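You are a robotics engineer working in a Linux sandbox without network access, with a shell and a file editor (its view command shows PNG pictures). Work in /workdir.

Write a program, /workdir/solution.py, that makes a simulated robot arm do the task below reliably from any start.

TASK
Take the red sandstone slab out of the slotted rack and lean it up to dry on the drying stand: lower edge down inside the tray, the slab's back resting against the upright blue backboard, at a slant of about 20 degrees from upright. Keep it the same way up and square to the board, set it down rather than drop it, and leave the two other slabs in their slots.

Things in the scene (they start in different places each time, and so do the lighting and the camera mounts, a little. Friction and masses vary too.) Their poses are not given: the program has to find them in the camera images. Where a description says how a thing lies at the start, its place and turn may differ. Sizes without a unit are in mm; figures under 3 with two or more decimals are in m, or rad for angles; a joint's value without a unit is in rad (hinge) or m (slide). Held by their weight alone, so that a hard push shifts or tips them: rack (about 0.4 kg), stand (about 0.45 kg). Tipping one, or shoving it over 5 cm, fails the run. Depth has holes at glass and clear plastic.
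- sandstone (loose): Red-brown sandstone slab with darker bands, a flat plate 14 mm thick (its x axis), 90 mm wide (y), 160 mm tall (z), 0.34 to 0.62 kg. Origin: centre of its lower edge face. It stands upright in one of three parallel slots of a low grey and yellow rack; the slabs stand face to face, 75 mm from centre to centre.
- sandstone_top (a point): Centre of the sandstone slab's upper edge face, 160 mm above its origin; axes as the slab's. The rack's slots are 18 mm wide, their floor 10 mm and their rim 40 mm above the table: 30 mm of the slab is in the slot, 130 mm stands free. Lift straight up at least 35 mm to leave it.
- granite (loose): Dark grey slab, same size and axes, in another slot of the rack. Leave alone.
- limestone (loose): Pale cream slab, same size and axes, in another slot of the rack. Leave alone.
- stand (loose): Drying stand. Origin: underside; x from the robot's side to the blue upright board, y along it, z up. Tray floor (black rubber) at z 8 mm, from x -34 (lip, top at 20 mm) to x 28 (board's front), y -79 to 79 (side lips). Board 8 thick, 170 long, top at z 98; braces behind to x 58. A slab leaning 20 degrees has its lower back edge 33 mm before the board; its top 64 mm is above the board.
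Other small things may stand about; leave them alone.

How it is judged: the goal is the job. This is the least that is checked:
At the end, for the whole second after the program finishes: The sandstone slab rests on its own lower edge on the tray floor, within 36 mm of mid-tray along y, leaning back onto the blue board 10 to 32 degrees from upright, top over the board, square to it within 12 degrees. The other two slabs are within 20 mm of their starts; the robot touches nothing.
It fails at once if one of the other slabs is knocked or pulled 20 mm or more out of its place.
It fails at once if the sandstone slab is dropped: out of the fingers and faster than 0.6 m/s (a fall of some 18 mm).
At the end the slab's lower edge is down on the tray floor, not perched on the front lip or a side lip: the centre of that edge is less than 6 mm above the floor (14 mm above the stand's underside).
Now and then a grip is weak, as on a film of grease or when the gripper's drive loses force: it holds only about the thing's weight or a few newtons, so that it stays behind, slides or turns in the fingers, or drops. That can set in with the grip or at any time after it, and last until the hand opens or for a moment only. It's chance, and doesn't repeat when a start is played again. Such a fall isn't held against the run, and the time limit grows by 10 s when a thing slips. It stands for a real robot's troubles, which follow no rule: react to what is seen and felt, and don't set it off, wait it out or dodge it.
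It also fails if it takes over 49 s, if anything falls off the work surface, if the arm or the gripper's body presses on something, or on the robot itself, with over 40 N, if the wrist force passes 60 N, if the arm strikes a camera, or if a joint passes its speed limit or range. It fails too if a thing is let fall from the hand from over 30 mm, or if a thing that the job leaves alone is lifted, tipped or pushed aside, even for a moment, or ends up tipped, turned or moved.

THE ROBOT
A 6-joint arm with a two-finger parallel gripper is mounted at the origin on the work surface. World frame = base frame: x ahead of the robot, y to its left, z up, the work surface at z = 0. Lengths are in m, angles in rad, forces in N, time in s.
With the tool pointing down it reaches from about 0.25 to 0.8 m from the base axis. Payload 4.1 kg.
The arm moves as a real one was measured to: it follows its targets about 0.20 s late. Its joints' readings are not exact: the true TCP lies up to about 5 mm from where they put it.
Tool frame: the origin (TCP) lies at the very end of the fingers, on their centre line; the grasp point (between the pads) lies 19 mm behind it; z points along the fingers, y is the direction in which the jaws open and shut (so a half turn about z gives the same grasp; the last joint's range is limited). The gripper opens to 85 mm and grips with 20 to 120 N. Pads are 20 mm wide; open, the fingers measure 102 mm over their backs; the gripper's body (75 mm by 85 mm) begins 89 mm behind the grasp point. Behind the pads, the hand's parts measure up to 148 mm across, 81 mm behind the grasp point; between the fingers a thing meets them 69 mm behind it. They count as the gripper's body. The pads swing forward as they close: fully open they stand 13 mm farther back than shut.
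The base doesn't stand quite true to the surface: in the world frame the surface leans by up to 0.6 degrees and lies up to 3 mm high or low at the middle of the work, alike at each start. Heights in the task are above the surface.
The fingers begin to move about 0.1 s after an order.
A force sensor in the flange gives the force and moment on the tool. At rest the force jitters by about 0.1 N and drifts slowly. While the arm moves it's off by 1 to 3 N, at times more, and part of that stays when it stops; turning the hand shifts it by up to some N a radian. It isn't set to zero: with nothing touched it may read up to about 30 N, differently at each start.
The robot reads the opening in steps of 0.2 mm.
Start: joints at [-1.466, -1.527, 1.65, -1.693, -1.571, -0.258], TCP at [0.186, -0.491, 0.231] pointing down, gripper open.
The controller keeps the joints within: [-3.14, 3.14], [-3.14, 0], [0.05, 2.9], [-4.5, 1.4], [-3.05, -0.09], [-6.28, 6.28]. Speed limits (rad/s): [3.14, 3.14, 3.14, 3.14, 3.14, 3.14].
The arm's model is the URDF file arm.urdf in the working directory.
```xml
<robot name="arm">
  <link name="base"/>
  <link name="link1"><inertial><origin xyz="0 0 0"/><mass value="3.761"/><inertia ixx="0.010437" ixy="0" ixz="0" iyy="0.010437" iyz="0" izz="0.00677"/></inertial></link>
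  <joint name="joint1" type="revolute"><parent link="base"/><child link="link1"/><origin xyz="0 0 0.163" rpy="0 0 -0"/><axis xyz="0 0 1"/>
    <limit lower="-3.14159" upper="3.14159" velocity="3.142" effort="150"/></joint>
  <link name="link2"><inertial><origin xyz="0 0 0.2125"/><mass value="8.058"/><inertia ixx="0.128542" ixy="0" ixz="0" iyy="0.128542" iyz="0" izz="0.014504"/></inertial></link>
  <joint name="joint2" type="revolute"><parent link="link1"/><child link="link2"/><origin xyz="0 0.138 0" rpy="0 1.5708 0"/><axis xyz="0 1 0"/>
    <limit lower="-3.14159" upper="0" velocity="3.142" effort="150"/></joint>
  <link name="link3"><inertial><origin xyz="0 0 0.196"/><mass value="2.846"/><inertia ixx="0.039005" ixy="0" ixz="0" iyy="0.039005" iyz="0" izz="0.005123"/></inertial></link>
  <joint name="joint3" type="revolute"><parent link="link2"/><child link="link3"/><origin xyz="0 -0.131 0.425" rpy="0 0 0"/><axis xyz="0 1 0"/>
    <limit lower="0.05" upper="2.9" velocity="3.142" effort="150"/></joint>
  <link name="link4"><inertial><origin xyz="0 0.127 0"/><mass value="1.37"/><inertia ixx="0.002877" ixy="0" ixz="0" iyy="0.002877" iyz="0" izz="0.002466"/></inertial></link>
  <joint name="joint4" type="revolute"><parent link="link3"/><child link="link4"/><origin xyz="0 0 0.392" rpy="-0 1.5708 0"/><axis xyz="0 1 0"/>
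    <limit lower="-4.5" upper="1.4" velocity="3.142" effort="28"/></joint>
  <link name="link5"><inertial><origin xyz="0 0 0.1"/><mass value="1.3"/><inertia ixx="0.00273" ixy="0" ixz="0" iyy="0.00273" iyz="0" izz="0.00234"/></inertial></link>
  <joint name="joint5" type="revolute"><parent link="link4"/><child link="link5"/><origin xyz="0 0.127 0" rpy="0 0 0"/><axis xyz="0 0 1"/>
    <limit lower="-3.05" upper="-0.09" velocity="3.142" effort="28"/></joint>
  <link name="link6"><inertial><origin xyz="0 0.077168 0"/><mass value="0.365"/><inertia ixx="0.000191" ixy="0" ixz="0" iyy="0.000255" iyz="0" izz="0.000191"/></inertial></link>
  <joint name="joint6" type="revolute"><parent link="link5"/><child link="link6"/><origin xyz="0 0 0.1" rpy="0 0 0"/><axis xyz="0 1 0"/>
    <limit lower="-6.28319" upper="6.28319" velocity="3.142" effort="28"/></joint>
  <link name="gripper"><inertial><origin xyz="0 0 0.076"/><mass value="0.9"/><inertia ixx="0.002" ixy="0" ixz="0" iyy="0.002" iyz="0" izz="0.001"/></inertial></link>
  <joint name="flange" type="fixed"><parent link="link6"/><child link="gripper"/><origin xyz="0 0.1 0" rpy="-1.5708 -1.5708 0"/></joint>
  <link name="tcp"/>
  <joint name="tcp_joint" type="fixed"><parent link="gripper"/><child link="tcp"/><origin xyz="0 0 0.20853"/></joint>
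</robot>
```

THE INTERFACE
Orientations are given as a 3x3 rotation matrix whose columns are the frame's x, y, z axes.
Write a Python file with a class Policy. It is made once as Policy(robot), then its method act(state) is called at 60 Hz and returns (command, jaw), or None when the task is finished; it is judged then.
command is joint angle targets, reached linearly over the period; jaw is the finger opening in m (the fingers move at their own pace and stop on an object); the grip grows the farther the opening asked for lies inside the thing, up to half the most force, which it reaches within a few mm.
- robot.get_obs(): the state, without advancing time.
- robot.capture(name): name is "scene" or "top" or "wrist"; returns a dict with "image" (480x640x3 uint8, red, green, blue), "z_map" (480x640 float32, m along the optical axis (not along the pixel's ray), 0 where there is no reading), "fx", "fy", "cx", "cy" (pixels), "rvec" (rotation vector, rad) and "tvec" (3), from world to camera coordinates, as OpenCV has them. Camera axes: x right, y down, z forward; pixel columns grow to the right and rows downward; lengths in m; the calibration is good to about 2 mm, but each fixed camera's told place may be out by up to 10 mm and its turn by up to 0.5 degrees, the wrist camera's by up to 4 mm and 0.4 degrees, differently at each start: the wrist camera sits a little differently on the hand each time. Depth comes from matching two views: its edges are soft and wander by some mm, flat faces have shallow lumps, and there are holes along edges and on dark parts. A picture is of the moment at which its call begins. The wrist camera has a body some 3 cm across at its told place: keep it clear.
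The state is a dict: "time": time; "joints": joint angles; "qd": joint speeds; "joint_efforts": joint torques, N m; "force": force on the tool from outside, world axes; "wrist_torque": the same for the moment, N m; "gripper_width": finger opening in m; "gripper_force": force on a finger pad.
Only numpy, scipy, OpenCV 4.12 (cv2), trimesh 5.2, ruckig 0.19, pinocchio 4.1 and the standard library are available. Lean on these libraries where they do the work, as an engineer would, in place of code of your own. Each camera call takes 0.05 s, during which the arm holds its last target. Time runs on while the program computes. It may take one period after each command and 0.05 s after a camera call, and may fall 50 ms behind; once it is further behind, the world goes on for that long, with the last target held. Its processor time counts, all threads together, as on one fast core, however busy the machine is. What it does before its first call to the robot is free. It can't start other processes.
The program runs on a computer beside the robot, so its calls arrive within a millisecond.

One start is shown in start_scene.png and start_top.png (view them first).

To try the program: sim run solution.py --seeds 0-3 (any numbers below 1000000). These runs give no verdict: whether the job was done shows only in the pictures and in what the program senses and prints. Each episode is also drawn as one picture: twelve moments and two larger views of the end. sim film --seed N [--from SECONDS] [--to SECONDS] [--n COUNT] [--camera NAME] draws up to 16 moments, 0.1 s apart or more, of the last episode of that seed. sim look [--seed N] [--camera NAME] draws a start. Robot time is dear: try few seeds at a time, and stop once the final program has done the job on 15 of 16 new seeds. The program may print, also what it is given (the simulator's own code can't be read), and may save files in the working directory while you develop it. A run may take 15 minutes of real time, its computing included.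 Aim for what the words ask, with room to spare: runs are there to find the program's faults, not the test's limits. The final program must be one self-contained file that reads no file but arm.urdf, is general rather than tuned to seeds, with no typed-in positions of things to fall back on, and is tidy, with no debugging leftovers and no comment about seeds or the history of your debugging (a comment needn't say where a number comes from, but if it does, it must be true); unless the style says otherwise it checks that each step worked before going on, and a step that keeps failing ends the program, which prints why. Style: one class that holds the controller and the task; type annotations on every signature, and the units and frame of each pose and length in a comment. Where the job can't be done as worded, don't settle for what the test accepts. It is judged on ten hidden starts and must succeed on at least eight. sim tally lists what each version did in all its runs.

View /workdir/start_scene.png

View /workdir/start_top.png

```bash
cd /workdir; ls -la; sim --help; sim run --help; sim look --help; sim film --help; nproc; python -V
```

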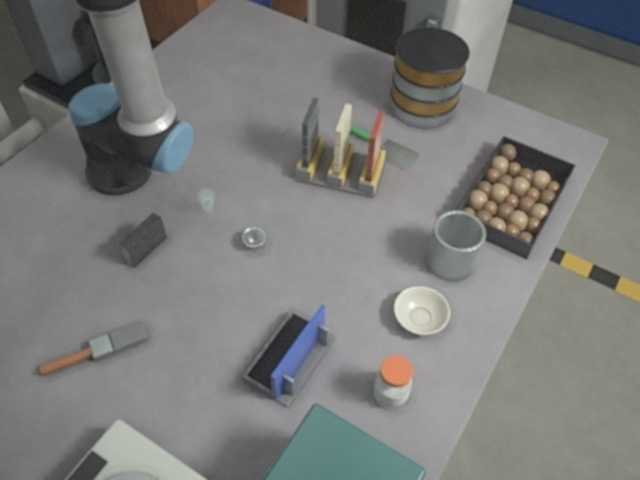

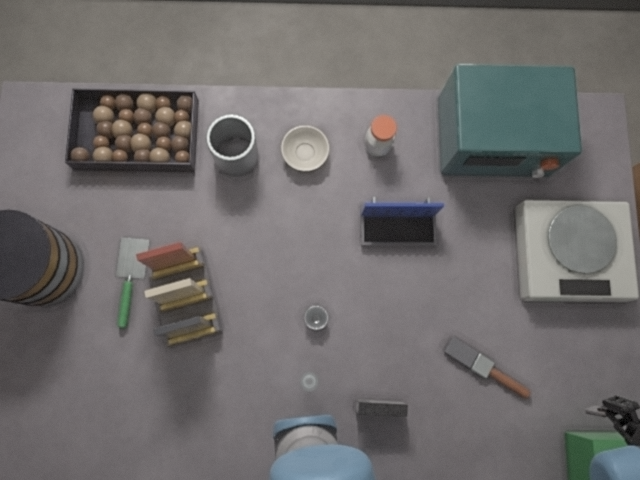

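```text
total 724
drwxr-xr-x  3 agent agent   4096 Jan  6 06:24 .
drwxr-xr-x 23 root  root    4096 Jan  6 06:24 ..
-rw-r--r--  1 agent agent   2854 Jan  1  1970 arm.urdf
drwxr-xr-x  2 agent agent   4096 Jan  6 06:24 pics
-rw-r--r--  1 agent agent 362143 Jan  1  1970 start_scene.png
-rw-r--r--  1 agent agent 357918 Jan  1  1970 start_top.png
usage: sim [-h] {run,look,film,tally} ...

positional arguments:
  {run,look,film,tally}

options:
  -h, --help            show this help message and exit
usage: sim run [-h] [--seeds SEEDS] [--film] program

positional arguments:
  program

options:
  -h, --help     show this help message and exit
  --seeds SEEDS
  --film
usage: sim look [-h] [--seed SEED] [--camera CAMERA]

options:
  -h, --help       show this help message and exit
  --seed SEED
  --camera CAMERA
usage: sim film [-h] [--seed SEED] [--from START] [--to STOP] [--n N]
                [--camera CAMERA]

options:
  -h, --help       show this help message and exit
  --seed SEED
  --from START
  --to STOP
  --n N
  --camera CAMERA
4
Python 3.13.15
```

```bash
cd /workdir; for s in 1 2 3 4 5 6 7 8; do sim look --seed $s --camera top; done; sim look --seed 1 --camera wrist; ls pics
```

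```text
picture: /workdir/pics/look_1.png
picture: /workdir/pics/look_2.png
picture: /workdir/pics/look_3.png
picture: /workdir/pics/look_4.png
picture: /workdir/pics/look_5.png
picture: /workdir/pics/look_6.png
picture: /workdir/pics/look_7.png
picture: /workdir/pics/look_8.png
picture: /workdir/pics/look_9.png
look_1.png
look_2.png
look_3.png
look_4.png
look_5.png
look_6.png
look_7.png
look_8.png
look_9.png
```

```bash
cd /workdir; python -c "
import cv2,numpy as np
im=[cv2.imread(f'pics/look_{i}.png') for i in range(1,10)]
print([i.shape for i in im])
cv2.imwrite('m.png',np.vstack([np.hstack(im[i*3:i*3+3]) for i in range(3)]))"
```

View /workdir/m.png

```text
[(480, 640, 3), (480, 640, 3), (480, 640, 3), (480, 640, 3), (480, 640, 3), (480, 640, 3), (480, 640, 3), (480, 640, 3), (480, 640, 3)]
```

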